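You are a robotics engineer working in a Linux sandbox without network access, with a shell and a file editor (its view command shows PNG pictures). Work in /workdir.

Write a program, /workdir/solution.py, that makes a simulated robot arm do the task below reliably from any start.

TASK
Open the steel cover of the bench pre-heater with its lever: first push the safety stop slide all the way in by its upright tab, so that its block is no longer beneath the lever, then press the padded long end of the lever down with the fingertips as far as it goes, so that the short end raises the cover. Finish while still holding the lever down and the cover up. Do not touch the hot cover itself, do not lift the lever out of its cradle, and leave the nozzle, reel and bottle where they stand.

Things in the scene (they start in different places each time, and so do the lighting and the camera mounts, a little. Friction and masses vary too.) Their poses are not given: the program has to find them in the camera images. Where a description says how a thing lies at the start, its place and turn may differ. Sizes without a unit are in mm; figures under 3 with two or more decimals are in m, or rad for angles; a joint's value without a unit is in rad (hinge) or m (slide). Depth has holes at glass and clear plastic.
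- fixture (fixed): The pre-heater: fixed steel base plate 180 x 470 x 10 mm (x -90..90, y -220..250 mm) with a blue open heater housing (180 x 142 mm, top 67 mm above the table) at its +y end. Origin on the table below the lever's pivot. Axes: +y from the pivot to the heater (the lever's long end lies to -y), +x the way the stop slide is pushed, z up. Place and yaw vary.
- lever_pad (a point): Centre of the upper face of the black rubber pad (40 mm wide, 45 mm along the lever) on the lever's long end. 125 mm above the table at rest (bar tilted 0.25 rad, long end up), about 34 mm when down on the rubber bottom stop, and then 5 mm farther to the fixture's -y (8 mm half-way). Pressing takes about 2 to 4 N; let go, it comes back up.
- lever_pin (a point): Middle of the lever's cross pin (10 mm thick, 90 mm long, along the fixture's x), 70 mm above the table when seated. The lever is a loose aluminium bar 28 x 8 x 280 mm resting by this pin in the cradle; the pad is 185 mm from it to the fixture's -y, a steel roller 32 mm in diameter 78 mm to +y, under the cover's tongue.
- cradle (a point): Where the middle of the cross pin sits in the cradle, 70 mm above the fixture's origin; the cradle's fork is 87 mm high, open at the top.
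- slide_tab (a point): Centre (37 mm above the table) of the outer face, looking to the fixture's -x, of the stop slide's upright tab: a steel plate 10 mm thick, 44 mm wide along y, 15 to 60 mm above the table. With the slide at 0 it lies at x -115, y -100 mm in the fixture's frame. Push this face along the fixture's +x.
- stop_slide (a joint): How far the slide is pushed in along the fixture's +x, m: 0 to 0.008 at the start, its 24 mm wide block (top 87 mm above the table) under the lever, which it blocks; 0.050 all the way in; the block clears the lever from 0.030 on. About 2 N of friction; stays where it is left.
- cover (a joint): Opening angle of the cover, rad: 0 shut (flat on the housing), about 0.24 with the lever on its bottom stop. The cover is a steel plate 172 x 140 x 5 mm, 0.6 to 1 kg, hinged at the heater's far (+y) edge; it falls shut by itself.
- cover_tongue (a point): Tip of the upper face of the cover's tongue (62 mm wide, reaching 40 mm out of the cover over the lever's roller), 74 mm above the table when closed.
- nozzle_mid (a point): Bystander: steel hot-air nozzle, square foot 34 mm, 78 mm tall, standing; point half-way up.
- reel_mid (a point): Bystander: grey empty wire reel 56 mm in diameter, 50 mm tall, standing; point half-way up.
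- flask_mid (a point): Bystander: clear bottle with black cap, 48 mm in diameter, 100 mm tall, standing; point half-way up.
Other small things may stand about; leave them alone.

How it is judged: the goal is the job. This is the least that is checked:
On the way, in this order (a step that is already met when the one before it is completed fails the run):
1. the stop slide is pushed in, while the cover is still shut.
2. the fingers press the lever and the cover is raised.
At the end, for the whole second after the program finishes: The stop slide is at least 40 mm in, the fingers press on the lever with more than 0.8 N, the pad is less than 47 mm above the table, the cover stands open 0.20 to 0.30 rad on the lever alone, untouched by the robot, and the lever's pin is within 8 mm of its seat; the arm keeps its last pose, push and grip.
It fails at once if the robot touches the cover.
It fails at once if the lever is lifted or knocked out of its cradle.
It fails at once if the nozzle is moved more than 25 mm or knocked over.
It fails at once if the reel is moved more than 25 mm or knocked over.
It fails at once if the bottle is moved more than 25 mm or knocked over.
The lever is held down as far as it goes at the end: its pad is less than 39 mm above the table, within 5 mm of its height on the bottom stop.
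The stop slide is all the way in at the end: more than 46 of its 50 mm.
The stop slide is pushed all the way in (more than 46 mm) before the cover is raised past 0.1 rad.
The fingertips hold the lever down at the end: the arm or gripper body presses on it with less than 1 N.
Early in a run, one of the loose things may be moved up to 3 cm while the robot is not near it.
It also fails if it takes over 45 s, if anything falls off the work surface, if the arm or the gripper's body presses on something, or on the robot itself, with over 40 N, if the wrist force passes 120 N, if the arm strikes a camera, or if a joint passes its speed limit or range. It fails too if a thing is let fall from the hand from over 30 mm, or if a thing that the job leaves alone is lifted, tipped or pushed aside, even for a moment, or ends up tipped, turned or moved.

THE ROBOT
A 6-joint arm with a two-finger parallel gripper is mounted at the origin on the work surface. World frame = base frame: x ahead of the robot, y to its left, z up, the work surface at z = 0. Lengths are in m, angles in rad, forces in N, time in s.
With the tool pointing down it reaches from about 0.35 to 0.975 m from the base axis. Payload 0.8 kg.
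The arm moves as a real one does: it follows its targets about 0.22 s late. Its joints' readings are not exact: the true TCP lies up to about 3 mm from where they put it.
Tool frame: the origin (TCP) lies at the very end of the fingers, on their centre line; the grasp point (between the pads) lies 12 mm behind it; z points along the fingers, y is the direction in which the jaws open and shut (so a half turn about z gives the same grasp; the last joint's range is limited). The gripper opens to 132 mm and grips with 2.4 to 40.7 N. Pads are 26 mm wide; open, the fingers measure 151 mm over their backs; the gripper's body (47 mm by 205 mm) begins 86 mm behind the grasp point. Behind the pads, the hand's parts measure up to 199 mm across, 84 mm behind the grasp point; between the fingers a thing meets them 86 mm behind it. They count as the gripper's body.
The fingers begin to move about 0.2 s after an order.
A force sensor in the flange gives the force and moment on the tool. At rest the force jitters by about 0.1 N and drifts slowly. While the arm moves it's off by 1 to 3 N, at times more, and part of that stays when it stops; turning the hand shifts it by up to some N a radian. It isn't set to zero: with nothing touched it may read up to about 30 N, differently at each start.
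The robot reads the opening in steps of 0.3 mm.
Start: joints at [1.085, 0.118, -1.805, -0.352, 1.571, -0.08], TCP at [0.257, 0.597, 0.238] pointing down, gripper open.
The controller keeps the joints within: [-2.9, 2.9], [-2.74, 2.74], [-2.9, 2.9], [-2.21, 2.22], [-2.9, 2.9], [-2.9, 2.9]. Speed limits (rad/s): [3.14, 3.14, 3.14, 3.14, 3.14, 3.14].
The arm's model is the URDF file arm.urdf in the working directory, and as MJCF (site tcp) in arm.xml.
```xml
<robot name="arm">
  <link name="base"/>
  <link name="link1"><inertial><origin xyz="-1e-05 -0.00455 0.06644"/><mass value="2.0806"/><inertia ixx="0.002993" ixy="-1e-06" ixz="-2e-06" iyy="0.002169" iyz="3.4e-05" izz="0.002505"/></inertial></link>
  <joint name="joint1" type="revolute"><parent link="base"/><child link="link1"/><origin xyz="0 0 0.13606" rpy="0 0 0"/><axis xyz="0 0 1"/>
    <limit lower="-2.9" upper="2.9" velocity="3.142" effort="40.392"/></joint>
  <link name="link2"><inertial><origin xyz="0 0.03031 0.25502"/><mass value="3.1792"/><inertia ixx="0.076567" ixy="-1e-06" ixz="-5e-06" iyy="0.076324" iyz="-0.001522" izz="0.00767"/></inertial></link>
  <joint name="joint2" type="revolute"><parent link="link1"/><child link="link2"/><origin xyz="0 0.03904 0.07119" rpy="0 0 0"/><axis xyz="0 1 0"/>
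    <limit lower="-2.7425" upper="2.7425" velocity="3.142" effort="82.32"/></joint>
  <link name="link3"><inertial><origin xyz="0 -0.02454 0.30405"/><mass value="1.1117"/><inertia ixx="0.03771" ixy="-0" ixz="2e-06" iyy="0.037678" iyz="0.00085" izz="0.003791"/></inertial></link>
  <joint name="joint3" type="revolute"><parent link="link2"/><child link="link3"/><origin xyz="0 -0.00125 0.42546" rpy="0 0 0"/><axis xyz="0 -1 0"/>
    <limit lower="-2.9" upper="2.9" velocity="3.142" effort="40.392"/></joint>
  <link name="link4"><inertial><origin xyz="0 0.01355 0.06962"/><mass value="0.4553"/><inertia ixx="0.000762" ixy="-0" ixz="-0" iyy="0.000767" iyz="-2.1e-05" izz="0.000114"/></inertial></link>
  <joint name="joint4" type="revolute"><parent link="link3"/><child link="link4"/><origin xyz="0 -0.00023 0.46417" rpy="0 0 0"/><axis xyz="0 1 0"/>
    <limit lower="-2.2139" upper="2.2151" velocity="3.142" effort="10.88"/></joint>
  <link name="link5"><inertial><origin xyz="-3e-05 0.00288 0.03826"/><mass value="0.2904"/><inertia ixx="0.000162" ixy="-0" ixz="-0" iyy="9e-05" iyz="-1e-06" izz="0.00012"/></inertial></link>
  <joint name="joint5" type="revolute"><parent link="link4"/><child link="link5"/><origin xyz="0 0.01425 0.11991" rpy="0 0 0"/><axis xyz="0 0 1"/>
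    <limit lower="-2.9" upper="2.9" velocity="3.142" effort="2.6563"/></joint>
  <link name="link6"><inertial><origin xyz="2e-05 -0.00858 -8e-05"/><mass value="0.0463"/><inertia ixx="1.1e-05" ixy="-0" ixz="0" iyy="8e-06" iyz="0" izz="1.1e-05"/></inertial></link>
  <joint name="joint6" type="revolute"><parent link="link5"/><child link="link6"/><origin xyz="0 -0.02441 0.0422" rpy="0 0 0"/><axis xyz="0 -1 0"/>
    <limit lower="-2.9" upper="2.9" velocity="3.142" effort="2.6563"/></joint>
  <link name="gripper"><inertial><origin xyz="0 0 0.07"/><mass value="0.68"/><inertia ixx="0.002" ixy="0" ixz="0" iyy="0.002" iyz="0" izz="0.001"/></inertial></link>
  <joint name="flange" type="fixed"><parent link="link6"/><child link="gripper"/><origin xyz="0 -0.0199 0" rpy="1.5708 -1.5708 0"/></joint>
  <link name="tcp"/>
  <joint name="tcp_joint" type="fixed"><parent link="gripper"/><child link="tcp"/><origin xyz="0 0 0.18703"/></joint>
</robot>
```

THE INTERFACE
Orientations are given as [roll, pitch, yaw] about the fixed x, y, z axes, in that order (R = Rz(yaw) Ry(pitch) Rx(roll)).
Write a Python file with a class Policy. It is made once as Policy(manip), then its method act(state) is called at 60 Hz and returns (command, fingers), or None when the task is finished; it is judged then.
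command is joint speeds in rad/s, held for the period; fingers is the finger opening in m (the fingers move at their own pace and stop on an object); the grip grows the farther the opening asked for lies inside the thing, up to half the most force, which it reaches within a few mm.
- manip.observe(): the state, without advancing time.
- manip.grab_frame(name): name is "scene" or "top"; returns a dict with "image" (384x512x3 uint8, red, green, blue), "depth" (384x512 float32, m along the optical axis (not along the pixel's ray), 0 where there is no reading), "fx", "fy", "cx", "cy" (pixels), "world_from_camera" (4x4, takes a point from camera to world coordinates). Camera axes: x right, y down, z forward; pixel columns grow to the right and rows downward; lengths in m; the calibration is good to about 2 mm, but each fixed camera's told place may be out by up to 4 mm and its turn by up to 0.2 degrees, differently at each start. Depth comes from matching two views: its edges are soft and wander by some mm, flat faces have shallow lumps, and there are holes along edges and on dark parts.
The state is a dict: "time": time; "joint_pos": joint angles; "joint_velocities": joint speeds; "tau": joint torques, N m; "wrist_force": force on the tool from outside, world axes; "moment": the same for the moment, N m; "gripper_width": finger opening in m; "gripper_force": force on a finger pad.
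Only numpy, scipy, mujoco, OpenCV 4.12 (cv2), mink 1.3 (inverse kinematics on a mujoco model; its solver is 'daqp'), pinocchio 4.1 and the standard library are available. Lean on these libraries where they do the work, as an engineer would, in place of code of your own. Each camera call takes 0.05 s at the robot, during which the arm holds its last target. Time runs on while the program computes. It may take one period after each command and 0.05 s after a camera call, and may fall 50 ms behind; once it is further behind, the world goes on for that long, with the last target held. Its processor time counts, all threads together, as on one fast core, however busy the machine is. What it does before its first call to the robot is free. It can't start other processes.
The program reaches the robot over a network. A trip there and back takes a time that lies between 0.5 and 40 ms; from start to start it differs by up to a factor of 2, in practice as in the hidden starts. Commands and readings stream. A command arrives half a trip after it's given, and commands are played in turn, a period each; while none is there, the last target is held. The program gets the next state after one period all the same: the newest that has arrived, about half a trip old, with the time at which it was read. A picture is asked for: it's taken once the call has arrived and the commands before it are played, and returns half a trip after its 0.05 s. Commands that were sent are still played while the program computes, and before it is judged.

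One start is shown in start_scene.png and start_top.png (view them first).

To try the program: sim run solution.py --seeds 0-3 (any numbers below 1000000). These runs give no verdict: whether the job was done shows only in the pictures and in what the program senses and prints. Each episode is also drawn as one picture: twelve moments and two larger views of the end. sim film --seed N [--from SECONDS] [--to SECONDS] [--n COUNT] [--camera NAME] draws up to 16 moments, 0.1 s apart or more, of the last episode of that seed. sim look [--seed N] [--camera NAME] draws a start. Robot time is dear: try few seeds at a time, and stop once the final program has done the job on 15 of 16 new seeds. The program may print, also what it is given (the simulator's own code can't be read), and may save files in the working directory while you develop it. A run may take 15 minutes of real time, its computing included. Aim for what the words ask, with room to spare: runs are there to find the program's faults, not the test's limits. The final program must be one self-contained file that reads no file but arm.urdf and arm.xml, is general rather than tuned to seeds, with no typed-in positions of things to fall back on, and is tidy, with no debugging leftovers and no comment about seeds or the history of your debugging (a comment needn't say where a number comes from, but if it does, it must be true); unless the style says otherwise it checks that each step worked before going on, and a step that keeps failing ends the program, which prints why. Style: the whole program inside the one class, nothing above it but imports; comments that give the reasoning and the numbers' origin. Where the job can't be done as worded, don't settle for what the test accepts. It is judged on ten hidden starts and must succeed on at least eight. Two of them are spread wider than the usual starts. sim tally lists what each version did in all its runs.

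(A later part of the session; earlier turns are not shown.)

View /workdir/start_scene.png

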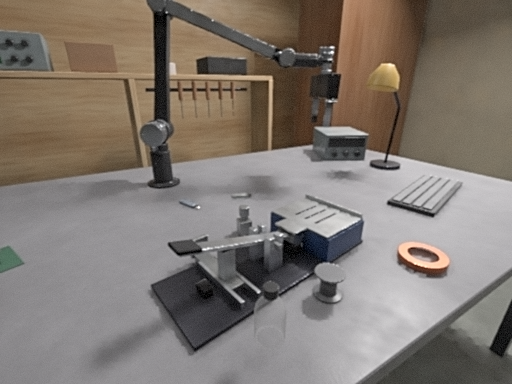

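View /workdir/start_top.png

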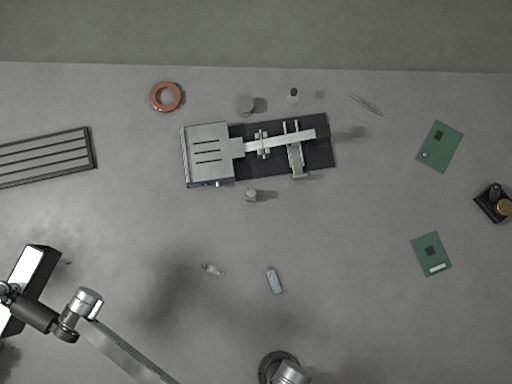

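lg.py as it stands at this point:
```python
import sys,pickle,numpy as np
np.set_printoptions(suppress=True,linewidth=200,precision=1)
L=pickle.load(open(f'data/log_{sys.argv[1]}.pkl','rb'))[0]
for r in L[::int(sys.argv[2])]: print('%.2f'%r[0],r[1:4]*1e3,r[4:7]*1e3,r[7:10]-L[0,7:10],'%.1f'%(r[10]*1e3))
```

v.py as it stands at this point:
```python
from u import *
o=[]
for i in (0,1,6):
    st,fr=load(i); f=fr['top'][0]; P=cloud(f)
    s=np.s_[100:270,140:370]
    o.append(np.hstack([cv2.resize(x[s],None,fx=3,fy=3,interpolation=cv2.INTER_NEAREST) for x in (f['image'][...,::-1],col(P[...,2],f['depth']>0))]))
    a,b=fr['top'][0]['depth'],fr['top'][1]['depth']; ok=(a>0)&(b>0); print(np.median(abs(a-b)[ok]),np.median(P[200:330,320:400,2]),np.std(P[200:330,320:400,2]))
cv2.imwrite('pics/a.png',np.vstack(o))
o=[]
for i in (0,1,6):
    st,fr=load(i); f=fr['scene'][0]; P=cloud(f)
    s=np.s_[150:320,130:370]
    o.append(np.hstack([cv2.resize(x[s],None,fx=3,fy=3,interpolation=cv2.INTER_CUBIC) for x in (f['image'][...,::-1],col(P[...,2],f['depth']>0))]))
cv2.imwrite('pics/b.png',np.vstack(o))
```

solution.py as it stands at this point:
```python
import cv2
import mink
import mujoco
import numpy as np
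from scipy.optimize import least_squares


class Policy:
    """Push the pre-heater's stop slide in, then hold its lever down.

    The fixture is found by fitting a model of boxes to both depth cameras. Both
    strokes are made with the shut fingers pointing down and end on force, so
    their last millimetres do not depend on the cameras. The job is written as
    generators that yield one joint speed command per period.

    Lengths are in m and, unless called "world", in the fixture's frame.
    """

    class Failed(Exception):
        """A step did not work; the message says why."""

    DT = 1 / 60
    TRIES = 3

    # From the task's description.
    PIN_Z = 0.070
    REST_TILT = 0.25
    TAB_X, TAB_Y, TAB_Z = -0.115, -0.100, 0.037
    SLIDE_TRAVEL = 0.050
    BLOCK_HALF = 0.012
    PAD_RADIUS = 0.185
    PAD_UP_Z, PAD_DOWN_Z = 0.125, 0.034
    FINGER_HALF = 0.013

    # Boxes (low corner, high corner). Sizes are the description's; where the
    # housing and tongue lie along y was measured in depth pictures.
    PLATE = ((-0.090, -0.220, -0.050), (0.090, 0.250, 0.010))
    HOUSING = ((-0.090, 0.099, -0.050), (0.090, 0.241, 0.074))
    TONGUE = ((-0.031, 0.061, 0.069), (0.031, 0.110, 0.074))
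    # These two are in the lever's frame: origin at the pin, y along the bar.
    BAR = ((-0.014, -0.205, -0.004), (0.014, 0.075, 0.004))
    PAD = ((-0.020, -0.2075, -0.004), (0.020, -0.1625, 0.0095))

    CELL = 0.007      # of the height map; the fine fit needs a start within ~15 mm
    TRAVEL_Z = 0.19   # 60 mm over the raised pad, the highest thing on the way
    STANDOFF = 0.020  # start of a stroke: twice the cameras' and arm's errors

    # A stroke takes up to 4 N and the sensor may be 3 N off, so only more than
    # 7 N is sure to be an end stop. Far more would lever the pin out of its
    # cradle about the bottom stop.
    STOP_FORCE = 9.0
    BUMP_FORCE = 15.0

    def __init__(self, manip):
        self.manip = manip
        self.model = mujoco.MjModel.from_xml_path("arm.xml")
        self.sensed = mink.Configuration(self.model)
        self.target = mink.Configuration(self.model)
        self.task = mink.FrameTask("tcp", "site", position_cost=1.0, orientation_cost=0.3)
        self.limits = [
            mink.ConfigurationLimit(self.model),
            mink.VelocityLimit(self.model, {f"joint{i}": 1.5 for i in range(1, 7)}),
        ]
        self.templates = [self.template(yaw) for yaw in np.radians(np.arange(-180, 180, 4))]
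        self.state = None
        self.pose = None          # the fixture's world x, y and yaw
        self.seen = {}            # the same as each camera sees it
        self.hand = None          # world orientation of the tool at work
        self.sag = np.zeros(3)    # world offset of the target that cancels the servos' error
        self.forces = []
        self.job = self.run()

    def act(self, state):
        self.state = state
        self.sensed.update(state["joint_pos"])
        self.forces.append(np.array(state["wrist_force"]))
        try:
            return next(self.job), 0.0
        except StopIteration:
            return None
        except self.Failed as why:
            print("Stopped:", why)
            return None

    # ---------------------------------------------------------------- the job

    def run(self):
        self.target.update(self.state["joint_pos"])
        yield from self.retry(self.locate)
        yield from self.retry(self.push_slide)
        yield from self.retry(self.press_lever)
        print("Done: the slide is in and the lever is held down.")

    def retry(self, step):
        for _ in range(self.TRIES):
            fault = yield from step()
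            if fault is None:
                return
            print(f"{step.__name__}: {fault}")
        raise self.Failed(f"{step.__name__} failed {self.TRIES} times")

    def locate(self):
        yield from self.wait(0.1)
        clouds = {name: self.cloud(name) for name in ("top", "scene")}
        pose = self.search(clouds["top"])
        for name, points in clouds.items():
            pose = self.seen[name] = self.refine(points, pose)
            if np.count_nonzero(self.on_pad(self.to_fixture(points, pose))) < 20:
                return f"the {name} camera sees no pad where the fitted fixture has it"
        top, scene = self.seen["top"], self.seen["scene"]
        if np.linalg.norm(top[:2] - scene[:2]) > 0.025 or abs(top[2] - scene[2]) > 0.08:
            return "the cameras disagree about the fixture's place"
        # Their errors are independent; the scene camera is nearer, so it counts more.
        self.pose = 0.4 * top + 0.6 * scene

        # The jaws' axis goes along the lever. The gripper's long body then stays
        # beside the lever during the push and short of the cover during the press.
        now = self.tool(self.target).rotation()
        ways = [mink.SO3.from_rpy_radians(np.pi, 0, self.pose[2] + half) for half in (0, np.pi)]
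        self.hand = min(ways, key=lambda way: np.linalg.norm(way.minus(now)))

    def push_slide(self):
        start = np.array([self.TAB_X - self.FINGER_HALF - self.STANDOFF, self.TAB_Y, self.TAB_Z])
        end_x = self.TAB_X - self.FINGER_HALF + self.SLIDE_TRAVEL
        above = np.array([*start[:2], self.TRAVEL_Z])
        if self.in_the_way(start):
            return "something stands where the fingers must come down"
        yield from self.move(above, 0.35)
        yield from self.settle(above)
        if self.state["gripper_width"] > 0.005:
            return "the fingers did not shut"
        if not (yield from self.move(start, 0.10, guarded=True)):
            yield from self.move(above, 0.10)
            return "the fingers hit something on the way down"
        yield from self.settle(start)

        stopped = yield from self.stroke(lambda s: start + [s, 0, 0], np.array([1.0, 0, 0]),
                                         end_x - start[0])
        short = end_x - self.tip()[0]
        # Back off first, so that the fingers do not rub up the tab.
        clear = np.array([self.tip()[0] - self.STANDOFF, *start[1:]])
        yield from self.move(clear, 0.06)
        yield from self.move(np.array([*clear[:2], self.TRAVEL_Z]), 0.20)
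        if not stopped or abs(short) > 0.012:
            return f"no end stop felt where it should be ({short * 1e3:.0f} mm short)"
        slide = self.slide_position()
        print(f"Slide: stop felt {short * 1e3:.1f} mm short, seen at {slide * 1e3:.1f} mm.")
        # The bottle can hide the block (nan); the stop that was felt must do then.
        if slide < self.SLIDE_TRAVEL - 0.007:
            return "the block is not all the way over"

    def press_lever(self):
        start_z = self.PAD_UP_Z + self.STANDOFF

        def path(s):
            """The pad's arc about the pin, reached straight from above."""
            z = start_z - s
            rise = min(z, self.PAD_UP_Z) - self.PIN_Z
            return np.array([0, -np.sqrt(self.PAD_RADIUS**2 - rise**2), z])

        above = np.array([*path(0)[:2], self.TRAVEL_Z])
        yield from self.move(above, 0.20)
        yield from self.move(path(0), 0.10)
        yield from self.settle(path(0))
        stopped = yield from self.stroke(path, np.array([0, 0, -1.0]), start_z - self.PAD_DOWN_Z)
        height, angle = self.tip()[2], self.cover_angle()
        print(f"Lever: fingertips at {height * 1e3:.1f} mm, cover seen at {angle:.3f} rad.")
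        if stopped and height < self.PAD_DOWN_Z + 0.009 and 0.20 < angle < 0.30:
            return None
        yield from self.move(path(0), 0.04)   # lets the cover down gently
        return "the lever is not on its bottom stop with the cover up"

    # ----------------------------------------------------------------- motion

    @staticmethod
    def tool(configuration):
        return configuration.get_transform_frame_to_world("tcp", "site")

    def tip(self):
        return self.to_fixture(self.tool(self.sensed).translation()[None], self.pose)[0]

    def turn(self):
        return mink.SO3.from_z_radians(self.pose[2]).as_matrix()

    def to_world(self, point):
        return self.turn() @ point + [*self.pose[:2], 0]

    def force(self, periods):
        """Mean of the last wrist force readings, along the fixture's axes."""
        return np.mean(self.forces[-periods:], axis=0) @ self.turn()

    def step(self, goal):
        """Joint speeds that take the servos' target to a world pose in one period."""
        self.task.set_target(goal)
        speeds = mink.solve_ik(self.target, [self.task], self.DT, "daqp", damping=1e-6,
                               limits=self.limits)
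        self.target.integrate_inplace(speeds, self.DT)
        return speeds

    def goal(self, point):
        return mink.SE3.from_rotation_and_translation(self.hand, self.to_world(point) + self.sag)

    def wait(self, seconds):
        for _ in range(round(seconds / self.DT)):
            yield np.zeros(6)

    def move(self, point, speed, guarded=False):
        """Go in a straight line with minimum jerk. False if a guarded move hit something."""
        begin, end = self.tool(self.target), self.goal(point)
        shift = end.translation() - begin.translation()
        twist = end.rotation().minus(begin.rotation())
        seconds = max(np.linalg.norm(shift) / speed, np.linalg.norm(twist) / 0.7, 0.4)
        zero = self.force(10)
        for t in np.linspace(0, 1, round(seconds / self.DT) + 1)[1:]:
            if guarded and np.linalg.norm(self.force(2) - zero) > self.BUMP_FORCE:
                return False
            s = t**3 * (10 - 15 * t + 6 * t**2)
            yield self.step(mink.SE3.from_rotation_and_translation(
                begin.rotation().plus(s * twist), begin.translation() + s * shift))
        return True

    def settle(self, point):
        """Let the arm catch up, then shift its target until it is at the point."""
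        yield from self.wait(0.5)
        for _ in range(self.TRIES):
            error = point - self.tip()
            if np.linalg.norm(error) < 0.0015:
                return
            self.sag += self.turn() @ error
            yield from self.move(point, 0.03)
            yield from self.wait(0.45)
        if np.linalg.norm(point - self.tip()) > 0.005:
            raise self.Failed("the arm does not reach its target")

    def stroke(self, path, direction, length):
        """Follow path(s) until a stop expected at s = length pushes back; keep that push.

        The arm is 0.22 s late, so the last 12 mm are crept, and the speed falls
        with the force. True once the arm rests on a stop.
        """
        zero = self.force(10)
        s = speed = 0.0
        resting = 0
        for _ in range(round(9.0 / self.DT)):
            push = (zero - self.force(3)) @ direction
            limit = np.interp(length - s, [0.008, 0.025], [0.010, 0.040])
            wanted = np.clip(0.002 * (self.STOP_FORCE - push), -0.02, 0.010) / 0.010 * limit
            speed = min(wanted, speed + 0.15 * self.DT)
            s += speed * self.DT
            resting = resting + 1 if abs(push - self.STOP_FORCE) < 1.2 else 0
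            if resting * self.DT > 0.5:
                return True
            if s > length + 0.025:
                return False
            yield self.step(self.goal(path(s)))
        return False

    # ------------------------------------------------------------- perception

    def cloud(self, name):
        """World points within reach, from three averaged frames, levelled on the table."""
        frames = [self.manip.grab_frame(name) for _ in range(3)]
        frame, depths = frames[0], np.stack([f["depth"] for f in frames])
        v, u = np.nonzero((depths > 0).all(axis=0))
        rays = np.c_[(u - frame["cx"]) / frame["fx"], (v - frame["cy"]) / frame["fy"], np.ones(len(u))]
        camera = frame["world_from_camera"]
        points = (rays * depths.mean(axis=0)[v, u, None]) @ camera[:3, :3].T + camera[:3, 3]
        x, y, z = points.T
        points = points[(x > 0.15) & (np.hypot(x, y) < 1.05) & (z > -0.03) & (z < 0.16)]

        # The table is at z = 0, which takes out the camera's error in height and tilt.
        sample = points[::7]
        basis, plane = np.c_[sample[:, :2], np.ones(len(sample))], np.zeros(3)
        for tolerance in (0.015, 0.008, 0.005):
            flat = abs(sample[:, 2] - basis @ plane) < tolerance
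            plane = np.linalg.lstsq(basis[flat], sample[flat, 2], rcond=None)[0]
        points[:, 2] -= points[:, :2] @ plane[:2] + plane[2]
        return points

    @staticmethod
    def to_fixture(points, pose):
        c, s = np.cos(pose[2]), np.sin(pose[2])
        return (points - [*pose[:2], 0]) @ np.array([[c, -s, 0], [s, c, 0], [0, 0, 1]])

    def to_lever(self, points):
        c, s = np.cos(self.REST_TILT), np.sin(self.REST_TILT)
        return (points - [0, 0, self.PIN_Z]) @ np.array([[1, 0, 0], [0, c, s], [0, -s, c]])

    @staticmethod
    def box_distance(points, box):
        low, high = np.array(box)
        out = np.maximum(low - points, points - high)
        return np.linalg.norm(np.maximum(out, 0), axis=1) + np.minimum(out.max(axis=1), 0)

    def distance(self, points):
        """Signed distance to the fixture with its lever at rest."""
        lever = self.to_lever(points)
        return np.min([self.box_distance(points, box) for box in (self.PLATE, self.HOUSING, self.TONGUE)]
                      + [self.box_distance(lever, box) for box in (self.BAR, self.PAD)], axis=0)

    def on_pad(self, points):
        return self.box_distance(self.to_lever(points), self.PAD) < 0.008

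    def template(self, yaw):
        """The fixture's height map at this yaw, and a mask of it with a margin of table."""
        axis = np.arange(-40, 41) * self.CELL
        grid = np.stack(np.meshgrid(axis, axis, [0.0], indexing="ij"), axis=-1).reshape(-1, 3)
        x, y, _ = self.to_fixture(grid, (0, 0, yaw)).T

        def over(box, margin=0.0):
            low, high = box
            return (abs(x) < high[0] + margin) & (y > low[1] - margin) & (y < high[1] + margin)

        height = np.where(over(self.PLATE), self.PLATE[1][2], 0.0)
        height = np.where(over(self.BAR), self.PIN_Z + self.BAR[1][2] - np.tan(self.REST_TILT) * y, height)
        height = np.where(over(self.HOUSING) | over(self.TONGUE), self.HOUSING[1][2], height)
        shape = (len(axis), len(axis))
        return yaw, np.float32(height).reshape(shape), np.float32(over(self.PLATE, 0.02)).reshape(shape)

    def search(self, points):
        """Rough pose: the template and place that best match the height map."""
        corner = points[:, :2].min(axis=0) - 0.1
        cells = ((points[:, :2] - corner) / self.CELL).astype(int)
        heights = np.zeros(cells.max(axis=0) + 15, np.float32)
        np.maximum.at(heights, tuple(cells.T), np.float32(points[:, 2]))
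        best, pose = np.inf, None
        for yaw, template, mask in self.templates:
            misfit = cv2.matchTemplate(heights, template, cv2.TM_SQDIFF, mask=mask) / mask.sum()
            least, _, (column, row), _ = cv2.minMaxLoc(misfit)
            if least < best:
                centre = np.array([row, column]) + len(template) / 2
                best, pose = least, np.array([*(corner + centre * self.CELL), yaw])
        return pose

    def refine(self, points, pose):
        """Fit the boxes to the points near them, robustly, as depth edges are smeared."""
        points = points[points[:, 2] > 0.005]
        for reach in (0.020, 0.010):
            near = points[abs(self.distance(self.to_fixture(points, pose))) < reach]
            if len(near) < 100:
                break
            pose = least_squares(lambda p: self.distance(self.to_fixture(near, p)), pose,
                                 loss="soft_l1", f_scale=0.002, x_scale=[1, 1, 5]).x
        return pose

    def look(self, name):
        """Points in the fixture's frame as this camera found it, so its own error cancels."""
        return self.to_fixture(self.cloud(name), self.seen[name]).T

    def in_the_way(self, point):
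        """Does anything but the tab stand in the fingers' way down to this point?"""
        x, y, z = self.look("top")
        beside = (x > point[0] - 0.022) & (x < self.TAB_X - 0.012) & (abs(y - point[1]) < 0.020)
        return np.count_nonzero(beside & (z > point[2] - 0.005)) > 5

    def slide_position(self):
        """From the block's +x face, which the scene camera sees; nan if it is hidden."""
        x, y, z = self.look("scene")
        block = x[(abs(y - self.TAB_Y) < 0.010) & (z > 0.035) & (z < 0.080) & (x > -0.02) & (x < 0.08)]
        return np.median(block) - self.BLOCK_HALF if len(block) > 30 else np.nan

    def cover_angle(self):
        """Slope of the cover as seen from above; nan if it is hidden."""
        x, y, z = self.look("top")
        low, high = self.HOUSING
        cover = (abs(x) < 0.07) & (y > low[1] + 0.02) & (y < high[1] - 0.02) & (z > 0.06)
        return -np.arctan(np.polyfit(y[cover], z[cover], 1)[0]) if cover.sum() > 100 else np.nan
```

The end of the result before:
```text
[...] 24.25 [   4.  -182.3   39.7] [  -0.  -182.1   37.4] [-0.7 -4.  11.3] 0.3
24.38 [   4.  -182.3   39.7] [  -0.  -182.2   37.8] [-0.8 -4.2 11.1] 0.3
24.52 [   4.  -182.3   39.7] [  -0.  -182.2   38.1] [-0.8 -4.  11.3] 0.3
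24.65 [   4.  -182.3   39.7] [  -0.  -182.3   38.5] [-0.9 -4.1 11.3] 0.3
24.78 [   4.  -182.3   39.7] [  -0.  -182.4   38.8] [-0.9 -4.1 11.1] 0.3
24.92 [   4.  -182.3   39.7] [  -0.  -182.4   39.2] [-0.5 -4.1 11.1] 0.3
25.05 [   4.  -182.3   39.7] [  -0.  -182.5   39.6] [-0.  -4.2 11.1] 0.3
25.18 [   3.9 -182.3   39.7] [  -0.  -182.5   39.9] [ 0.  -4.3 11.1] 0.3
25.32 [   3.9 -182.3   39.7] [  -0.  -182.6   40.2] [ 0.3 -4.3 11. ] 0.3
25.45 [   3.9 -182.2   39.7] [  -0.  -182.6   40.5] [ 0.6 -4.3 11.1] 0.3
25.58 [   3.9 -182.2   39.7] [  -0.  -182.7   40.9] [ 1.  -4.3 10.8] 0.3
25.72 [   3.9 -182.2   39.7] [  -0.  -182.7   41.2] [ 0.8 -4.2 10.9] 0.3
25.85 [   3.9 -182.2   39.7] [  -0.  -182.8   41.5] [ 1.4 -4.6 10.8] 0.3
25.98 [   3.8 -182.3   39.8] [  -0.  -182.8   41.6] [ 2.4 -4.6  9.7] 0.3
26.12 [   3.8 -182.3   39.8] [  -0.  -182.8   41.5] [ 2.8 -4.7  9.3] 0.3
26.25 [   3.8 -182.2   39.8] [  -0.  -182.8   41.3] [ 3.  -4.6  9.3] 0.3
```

```bash
cd /workdir; python3 - <<'E'
s=open('solution.py').read()
a=s.index('    def stroke(');b=s.index('    # ------------------------------------------------------------- perception')
s=s[:a]+'''    def stroke(self, path, direction, length):
        """Follow path(s) until a stop, expected near s = length, pushes back.

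        The arm is 0.22 s late and keeps loading the stop for that long, so the
        end is crept. The push is then left as it is: regulating it would only
        hunt against the joints' friction. True if the arm rests on a stop.
        """
        zero = self.force(10)
        s = speed = 0.0
        while s < length + 0.025:
            if (zero - self.force(3)) @ direction > self.STOP_FORCE:
                yield from self.wait(0.6)
                if (zero - self.force(10)) @ direction > self.STOP_FORCE:
                    return True
                speed = 0.0
            speed = min(speed + 0.15 * self.DT, np.interp(length - s, [0.008, 0.025], [0.007, 0.040]))
            s += speed * self.DT
            yield self.step(self.goal(path(s)))
        return False

'''+s[b:]
s=s.replace('STOP_FORCE = 9.0','STOP_FORCE = 8.0')
open('solution.py','w').write(s)
w=open('wrap.txt').read()
w=w.replace("            k='%.4f'","            s.cloud('scene'); s.cloud('top')\n            k='%.4f'")
open('wrap.txt','w').write(w)
E
cat solution.py wrap.txt > dev.py; sim run dev.py --seeds 1-3
cat > end.py <<'E'
import sys,pickle,numpy as np,cv2,glob,os
from solution import Policy as P
ims=[]
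for k in sys.argv[1:]:
    L,C,seen,pose=pickle.load(open(f'data/log_{k}.pkl','rb'))
    out=[]
    for n,t,c in C[-2:]:
        x,y,z=P.to_fixture(c,seen[n]).T
        cov=(abs(x)<.07)&(y>.115)&(y<.22)&(z>.06)
        a=np.polyfit(y[cov],z[cov],1); out+=[n,'slope %.3f'%-np.arctan(a[0]),'ang %.3f'%np.median(np.arctan2(z[cov]-.074,.241-y[cov]))]
        if n=='scene':
            b=(abs(x)<.010)&(y<-.03)&(y>-.15)&(abs(z-(.074+.25*y))<.008); l=np.polyfit(y[b],z[b],1); out+=['bar slope %.3f z(-140) %.1f n%d'%(l[0],1e3*np.polyval(l,-.14),b.sum())]
            im=np.full((480,1440,3),255,np.uint8); m=(abs(x)<.02)&(abs(y)<.24)&(z>0)
            im[np.clip(((.16-z[m])*3000).astype(int),0,479),((y[m]+.24)*3000).astype(int)]=0; im=cv2.erode(im,np.ones((2,2))); im[::30,:,:2]//=2;im[:,::60,:2]//=2; ims.append(im)
    print(k,*out,'tip',(L[-1,1:4]*1e3).round(1))
cv2.imwrite('pics/a.png',np.vstack(ims[:4]))
E
```

```text
seed 1: ran (24.6 s, 0.9 s of it while the program computed)
  peaks (forces smoothed over 0.04 s; joint_speed as a share of its limit): {'wrist_N': 16.43, 'joint_speed': 0.44}
  printed:
    Slide: stop felt -1.3 mm short, seen at 49.9 mm.
    Lever: fingertips at 39.9 mm, cover seen at 0.222 rad.
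    Done: the slide is in and the lever is held down.
    key 0.5367 pose [0.5371 0.1506 0.3557] diff [ 0.0007 -0.0091 -0.0144] sag [-0.0072  0.0008 -0.0104]
seed 2: ran (23.8 s, 1.02 s of it while the program computed)
  peaks (forces smoothed over 0.04 s; joint_speed as a share of its limit): {'wrist_N': 17.94, 'joint_speed': 0.38}
  printed:
    Slide: stop felt 0.2 mm short, seen at 51.4 mm.
    Lever: fingertips at 39.5 mm, cover seen at 0.232 rad.
    Done: the slide is in and the lever is held down.
    key 0.5845 pose [ 0.5807  0.1415 -0.102 ] diff [-0.0062 -0.0039 -0.0067] sag [-0.0077  0.0008 -0.0106]
seed 3: ran (23.62 s, 1.07 s of it while the program computed)
  peaks (forces smoothed over 0.04 s; joint_speed as a share of its limit): {'wrist_N': 14.41, 'joint_speed': 0.43}
  printed:
    Slide: stop felt -1.7 mm short, seen at 50.1 mm.
    Lever: fingertips at 39.7 mm, cover seen at 0.222 rad.
    Done: the slide is in and the lever is held down.
    key 0.6603 pose [0.6587 0.0577 0.162 ] diff [-0.0026  0.0005 -0.0084] sag [-0.0078  0.0019 -0.0124]
seed 1 drawn, picture: /workdir/pics/film_12_1.png
seed 2 drawn, picture: /workdir/pics/film_12_2.png
seed 3 drawn, picture: /workdir/pics/film_12_3.png
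3 run
```

```bash
cd /workdir; python3 end.py 0.5367 0.5845 0.6603; python3 lg.py 0.5845 6 | tail -105
```

View /workdir/pics/a.png

View /workdir/pics/film_12_3.png

```text
0.5367 scene slope 0.174 ang 0.196 bar slope 0.269 z(-140) 38.8 n180 top slope 0.200 ang 0.213 tip [   3.8 -184.7   39.9]
0.5845 scene slope 0.207 ang 0.198 bar slope 0.246 z(-140) 39.3 n106 top slope 0.241 ang 0.201 tip [   5.  -182.7   39.5]
0.6603 scene slope 0.208 ang 0.218 bar slope 0.246 z(-140) 39.6 n251 top slope 0.235 ang 0.192 tip [   4.9 -184.1   39.7]
11.40 [-78.2 -99.9  37.1] [ -75.5 -100.    37. ] [-11.9  -3.1   9.2] 0.3
11.50 [ -78.2 -100.    37.1] [ -75.5 -100.    37. ] [-14.3  -3.7  11.4] 0.3
11.60 [ -78.2 -100.    37.1] [ -75.5 -100.    37. ] [-15.2  -3.6  12.3] 0.3
11.70 [ -78.2 -100.    37.1] [ -75.5 -100.    37. ] [-15.4  -3.6  12.6] 0.3
11.80 [ -78.2 -100.    37.1] [ -75.5 -100.    37. ] [-15.8  -3.4  12.9] 0.3
11.90 [-78.2 -99.9  37.1] [ -75.5 -100.    37. ] [-15.7  -3.7  13. ] 0.3
12.00 [ -78.2 -100.    37.1] [ -76.3 -100.    37. ] [-15.6  -3.6  13. ] 0.3
12.10 [ -78.2 -100.    37.1] [ -83.4 -100.    37. ] [-15.5  -3.6  12.9] 0.3
12.20 [ -78.3 -100.    37.2] [ -93.5 -100.    37. ] [-11.   -3.2   7. ] 0.3
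12.30 [-78.4 -99.3  39.5] [ -98.1 -100.    37. ] [-1.6 -1.3  0.6] 0.3
12.40 [ -82.2 -100.7   41.8] [ -98.2 -100.    37.9] [-0.8 -0.5  2.3] 0.3
12.50 [ -90.4 -103.7   39. ] [ -98.2 -100.    48. ] [-0.9 -2.4  0.6] 0.3
12.60 [ -94.1 -101.9   41.8] [ -98.3 -100.    72.5] [-1.4 -1.6  0.3] 0.3
12.70 [ -97.7 -101.6   51.6] [ -98.3 -100.   107.3] [-0.7 -1.8  1.3] 0.3
12.80 [-103.4 -102.5   68.4] [ -98.3 -100.   143.7] [-1.5 -0.2  0.2] 0.3
12.90 [-102.9 -102.6   97.7] [ -98.2 -100.   172.4] [-2.1 -0.4  0.5] 0.3
13.00 [-101.2 -102.3  130.6] [ -98.2 -100.   187.2] [-1.4 -1.5  1. ] 0.3
13.10 [-101.3 -102.1  157.3] [ -98.2 -100.   190. ] [-0.6 -0.4  1.7] 0.3
13.36 [-104.1 -101.2  183.7] [ -95.  -102.5  190. ] [-1.2 -1.   0.7] 0.3
13.46 [-102.7 -101.   187.2] [ -78.9 -115.1  190. ] [-1.3 -1.3  1.1] 0.3
13.56 [ -96.8 -101.   191. ] [ -51.6 -136.4  190. ] [-2.1 -0.2  1.5] 0.3
13.66 [ -81.5 -113.7  192.2] [ -23.3 -158.5  190. ] [-1.9 -1.8  1.8] 0.3
13.76 [ -58.8 -128.9  193.1] [  -4.9 -172.8  190. ] [-1.8 -1.5  0.6] 0.3
13.86 [ -35.5 -147.2  193.9] [  -0.  -176.6  190. ] [-0.9 -1.4  0.1] 0.3
13.96 [ -18.8 -165.7  193.8] [  -0.  -176.6  187.9] [-1.1 -0.2  1.9] 0.3
14.06 [  -9.8 -172.2  193.1] [  -0.  -176.6  175.1] [-0.9 -1.4  2. ] 0.3
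14.16 [  -5.4 -174.7  188.8] [  -0.  -176.6  157. ] [-0.4 -1.8  3. ] 0.3
14.26 [  -0.3 -172.8  181. ] [  -0.  -176.6  146.2] [-1.4 -0.6  1.9] 0.3
14.36 [   2.2 -176.   170. ] [  -0.  -176.6  145. ] [-0.7 -1.6  1.8] 0.3
14.46 [   0.3 -176.7  158.1] [  -0.  -176.6  145. ] [-1.5 -0.8  0.8] 0.3
14.56 [   0.1 -177.6  153.1] [  -0.  -176.6  145. ] [-1.4 -0.7  1.4] 0.3
14.66 [  -0.6 -178.   150.2] [  -0.  -176.6  145. ] [-0.9 -0.3  2. ] 0.3
14.76 [  -1.2 -178.3  148.7] [  -0.  -176.6  145. ] [-1.2 -1.   1.5] 0.3
14.86 [  -1.5 -178.5  148. ] [  -1.4 -178.4  148.1] [-1.3 -0.8  1.5] 0.3
14.96 [  -1.8 -178.6  147.5] [  -1.1 -178.1  147.4] [-1.4 -1.   1.5] 0.3
15.06 [  -1.8 -178.5  147.1] [  -0.5 -177.3  146.1] [-1.4 -0.9  1.7] 0.3
15.16 [  -1.5 -178.6  146.3] [  -0.1 -176.7  145.1] [-1.6 -0.7  1.7] 0.3
15.26 [  -1.2 -178.6  145.1] [  -0.  -176.6  145. ] [-1.7 -0.8  1.6] 0.3
15.36 [  -0.9 -178.5  144.3] [  -0.  -176.6  145. ] [-1.5 -0.6  1.9] 0.3
15.46 [  -0.8 -178.6  143.9] [  -0.  -176.6  145. ] [-1.3 -0.8  1.8] 0.3
15.56 [  -0.7 -178.1  143.8] [  -0.  -176.6  145. ] [-1.6 -0.9  1.9] 0.3
15.66 [  -0.7 -177.6  143.7] [  -0.  -176.6  145. ] [-1.4 -0.9  1.7] 0.3
15.76 [  -0.7 -177.1  143.7] [  -0.7 -177.3  143.8] [-1.4 -0.8  1.8] 0.3
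15.86 [  -0.7 -176.8  143.7] [  -0.4 -177.1  144.3] [-1.5 -1.   1.7] 0.3
15.96 [  -0.7 -176.5  143.7] [  -0.1 -176.7  144.8] [-1.3 -0.9  1.8] 0.3
16.06 [  -0.7 -176.2  143.7] [  -0.  -176.6  145. ] [-1.5 -0.9  1.9] 0.3
16.16 [  -0.8 -175.9  143.7] [  -0.  -176.6  145. ] [-1.6 -1.   1.7] 0.3
16.26 [  -1.  -175.8  143.5] [  -0.  -176.6  145. ] [-1.3 -1.1  1.4] 0.3
16.36 [  -1.2 -175.8  143.3] [  -0.  -176.6  145. ] [-1.3 -1.1  1.6] 0.3
16.46 [  -1.3 -175.8  143.3] [  -0.  -176.6  145. ] [-1.4 -1.1  1.4] 0.3
16.56 [  -1.4 -175.7  143.2] [  -1.4 -175.7  143.2] [-1.1 -1.1  1.7] 0.3
16.66 [  -1.4 -175.7  143.2] [  -1.1 -175.9  143.6] [-0.9 -0.9  1.5] 0.3
16.76 [  -1.5 -175.7  143.1] [  -0.5 -176.3  144.4] [-1.2 -1.2  1.6] 0.3
16.86 [  -1.4 -175.7  143.3] [  -0.1 -176.6  144.9] [-1.4 -1.3  1.3] 0.3
16.96 [  -0.  -175.8  145. ] [  -0.  -176.6  145. ] [-1.2 -0.9  1.4] 0.3
17.06 [   0.7 -175.9  146. ] [  -0.  -176.6  145. ] [-1.2 -1.1  1. ] 0.3
17.16 [   1.  -175.9  146.3] [  -0.  -176.6  145. ] [-1.7 -1.1  1. ] 0.3
17.26 [   1.2 -175.9  146.6] [  -0.  -176.6  145. ] [-1.5 -1.   1. ] 0.3
17.36 [   1.3 -175.9  146.7] [  -0.  -176.6  145. ] [-1.6 -1.   1.1] 0.3
17.46 [   1.3 -175.8  146.7] [  -0.  -176.6  144.4] [-1.4 -1.1  0.8] 0.3
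17.56 [   1.3 -175.8  146.7] [  -0.  -176.6  142.3] [-1.4 -1.   1. ] 0.3
17.66 [   1.4 -175.8  146.6] [  -0.  -176.6  138.7] [-1.6 -1.2  0.9] 0.3
17.76 [   2.4 -176.1  145.4] [  -0.  -176.6  134.7] [-1.6 -1.2  0.8] 0.3
17.86 [   4.2 -176.5  144.1] [  -0.  -176.6  130.7] [-1.9 -0.8  1.8] 0.3
17.96 [   5.7 -176.8  141.9] [  -0.  -176.6  126.7] [-1.5 -1.2  1.7] 0.3
18.06 [   4.6 -176.8  136.6] [  -0.  -177.3  122.7] [-1.1 -1.2  2.1] 0.3
18.16 [   3.2 -176.9  130.9] [  -0.  -178.5  118.7] [-0.7 -1.1  1.6] 0.3
18.26 [   3.2 -177.9  126.8] [  -0.  -179.5  114.7] [-0.9 -0.7  2.9] 0.3
18.36 [   3.2 -179.1  122.8] [  -0.  -180.5  110.7] [-1.7 -1.1  3.7] 0.3
18.46 [   3.7 -180.1  119.3] [  -0.  -181.3  106.7] [-1.2 -0.8  3.9] 0.3
18.56 [   3.5 -181.3  114.8] [  -0.  -182.1  102.7] [-1.  -0.7  3.3] 0.3
18.66 [   3.1 -182.4  110.3] [  -0.  -182.8   98.7] [-0.8 -1.3  3.8] 0.3
18.76 [   2.7 -183.3  105.7] [  -0.  -183.3   94.7] [-1.1 -0.7  3.6] 0.3
18.86 [   2.6 -184.1  101.4] [  -0.  -183.8   90.7] [-0.8 -0.6  3.6] 0.3
18.96 [   2.5 -184.9   97.2] [  -0.  -184.2   86.7] [-1.  -0.5  3.6] 0.3
19.06 [   2.6 -185.5   93.1] [  -0.  -184.6   82.7] [-1.5 -1.2  3.5] 0.3
19.16 [   2.6 -186.    89. ] [  -0.  -184.8   78.7] [-1.4 -0.8  3.8] 0.3
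19.26 [   2.7 -186.3   85. ] [  -0.  -184.9   74.7] [-1.3 -1.7  3.9] 0.3
19.36 [   2.7 -186.6   81. ] [  -0.  -185.    70.7] [-1.1 -1.4  3.4] 0.3
19.46 [   2.9 -186.7   77.1] [  -0.  -185.    66.7] [-0.9 -1.5  3.4] 0.3
19.56 [   2.9 -186.7   73. ] [  -0.  -184.9   62.7] [-1.  -1.7  3.4] 0.3
19.66 [   2.9 -186.7   68.8] [  -0.  -184.7   58.7] [-0.8 -1.9  3.6] 0.3
19.76 [   2.9 -186.6   64.8] [  -0.  -184.4   55. ] [-1.  -2.2  4. ] 0.3
19.86 [   2.9 -186.5   60.8] [  -0.  -184.1   52.1] [-1.5 -2.2  3.4] 0.3
19.96 [   2.9 -186.2   57.1] [  -0.  -183.9   49.6] [-1.1 -1.5  3.1] 0.3
20.06 [   2.9 -185.9   54. ] [  -0.  -183.6   47.6] [-1.4 -2.1  3.6] 0.3
20.16 [   3.  -185.6   51.4] [  -0.  -183.4   46. ] [-1.3 -2.4  3.6] 0.3
20.26 [   3.  -185.3   49.2] [  -0.  -183.2   44.6] [-1.2 -2.5  3.5] 0.3
20.36 [   3.  -185.    47.4] [  -0.  -183.1   43.5] [-1.4 -2.9  3.4] 0.3
20.46 [   3.  -184.8   46. ] [  -0.  -183.    42.6] [-1.4 -2.7  3.5] 0.3
20.56 [   3.  -184.5   44.7] [  -0.  -182.8   41.8] [-1.1 -3.   3.4] 0.3
20.66 [   3.1 -184.1   43.7] [  -0.  -182.7   41.1] [-1.2 -2.9  3.4] 0.3
20.76 [   3.1 -183.7   42.9] [  -0.  -182.6   40.4] [-1.4 -2.9  3.4] 0.3
20.86 [   3.1 -183.4   42.2] [  -0.  -182.5   39.7] [-1.5 -3.4  3.1] 0.3
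20.96 [   3.2 -183.1   41.5] [  -0.  -182.4   39. ] [-1.1 -3.3  3.4] 0.3
21.06 [   3.3 -182.8   40.8] [  -0.  -182.3   38.3] [-1.3 -2.6  3.4] 0.3
21.16 [   3.4 -182.7   40.2] [  -0.  -182.1   37.6] [-2.  -2.8  4. ] 0.3
21.26 [   3.5 -182.7   40. ] [  -0.  -182.    36.9] [-4.  -2.8  6.6] 0.3
21.36 [   4.  -182.7   39.8] [  -0.  -181.9   36.2] [-5.1 -3.   8.7] 0.3
21.46 [   4.5 -182.7   39.7] [  -0.  -181.8   35.9] [-5.7 -3.1 10. ] 0.3
21.56 [   4.9 -182.7   39.6] [  -0.  -181.8   35.9] [-6.5 -3.1 11. ] 0.3
21.66 [   4.9 -182.8   39.6] [  -0.  -181.8   35.9] [-7.2 -3.2 12.3] 0.3
21.76 [   5.  -182.8   39.6] [  -0.  -181.8   35.9] [-7.6 -3.1 12.6] 0.3
21.86 [   5.  -182.7   39.5] [  -0.  -181.8   35.9] [-7.8 -3.1 12.9] 0.3
21.96 [   5.  -182.7   39.5] [  -0.  -181.8   35.9] [-7.8 -3.2 12.8] 0.3
```

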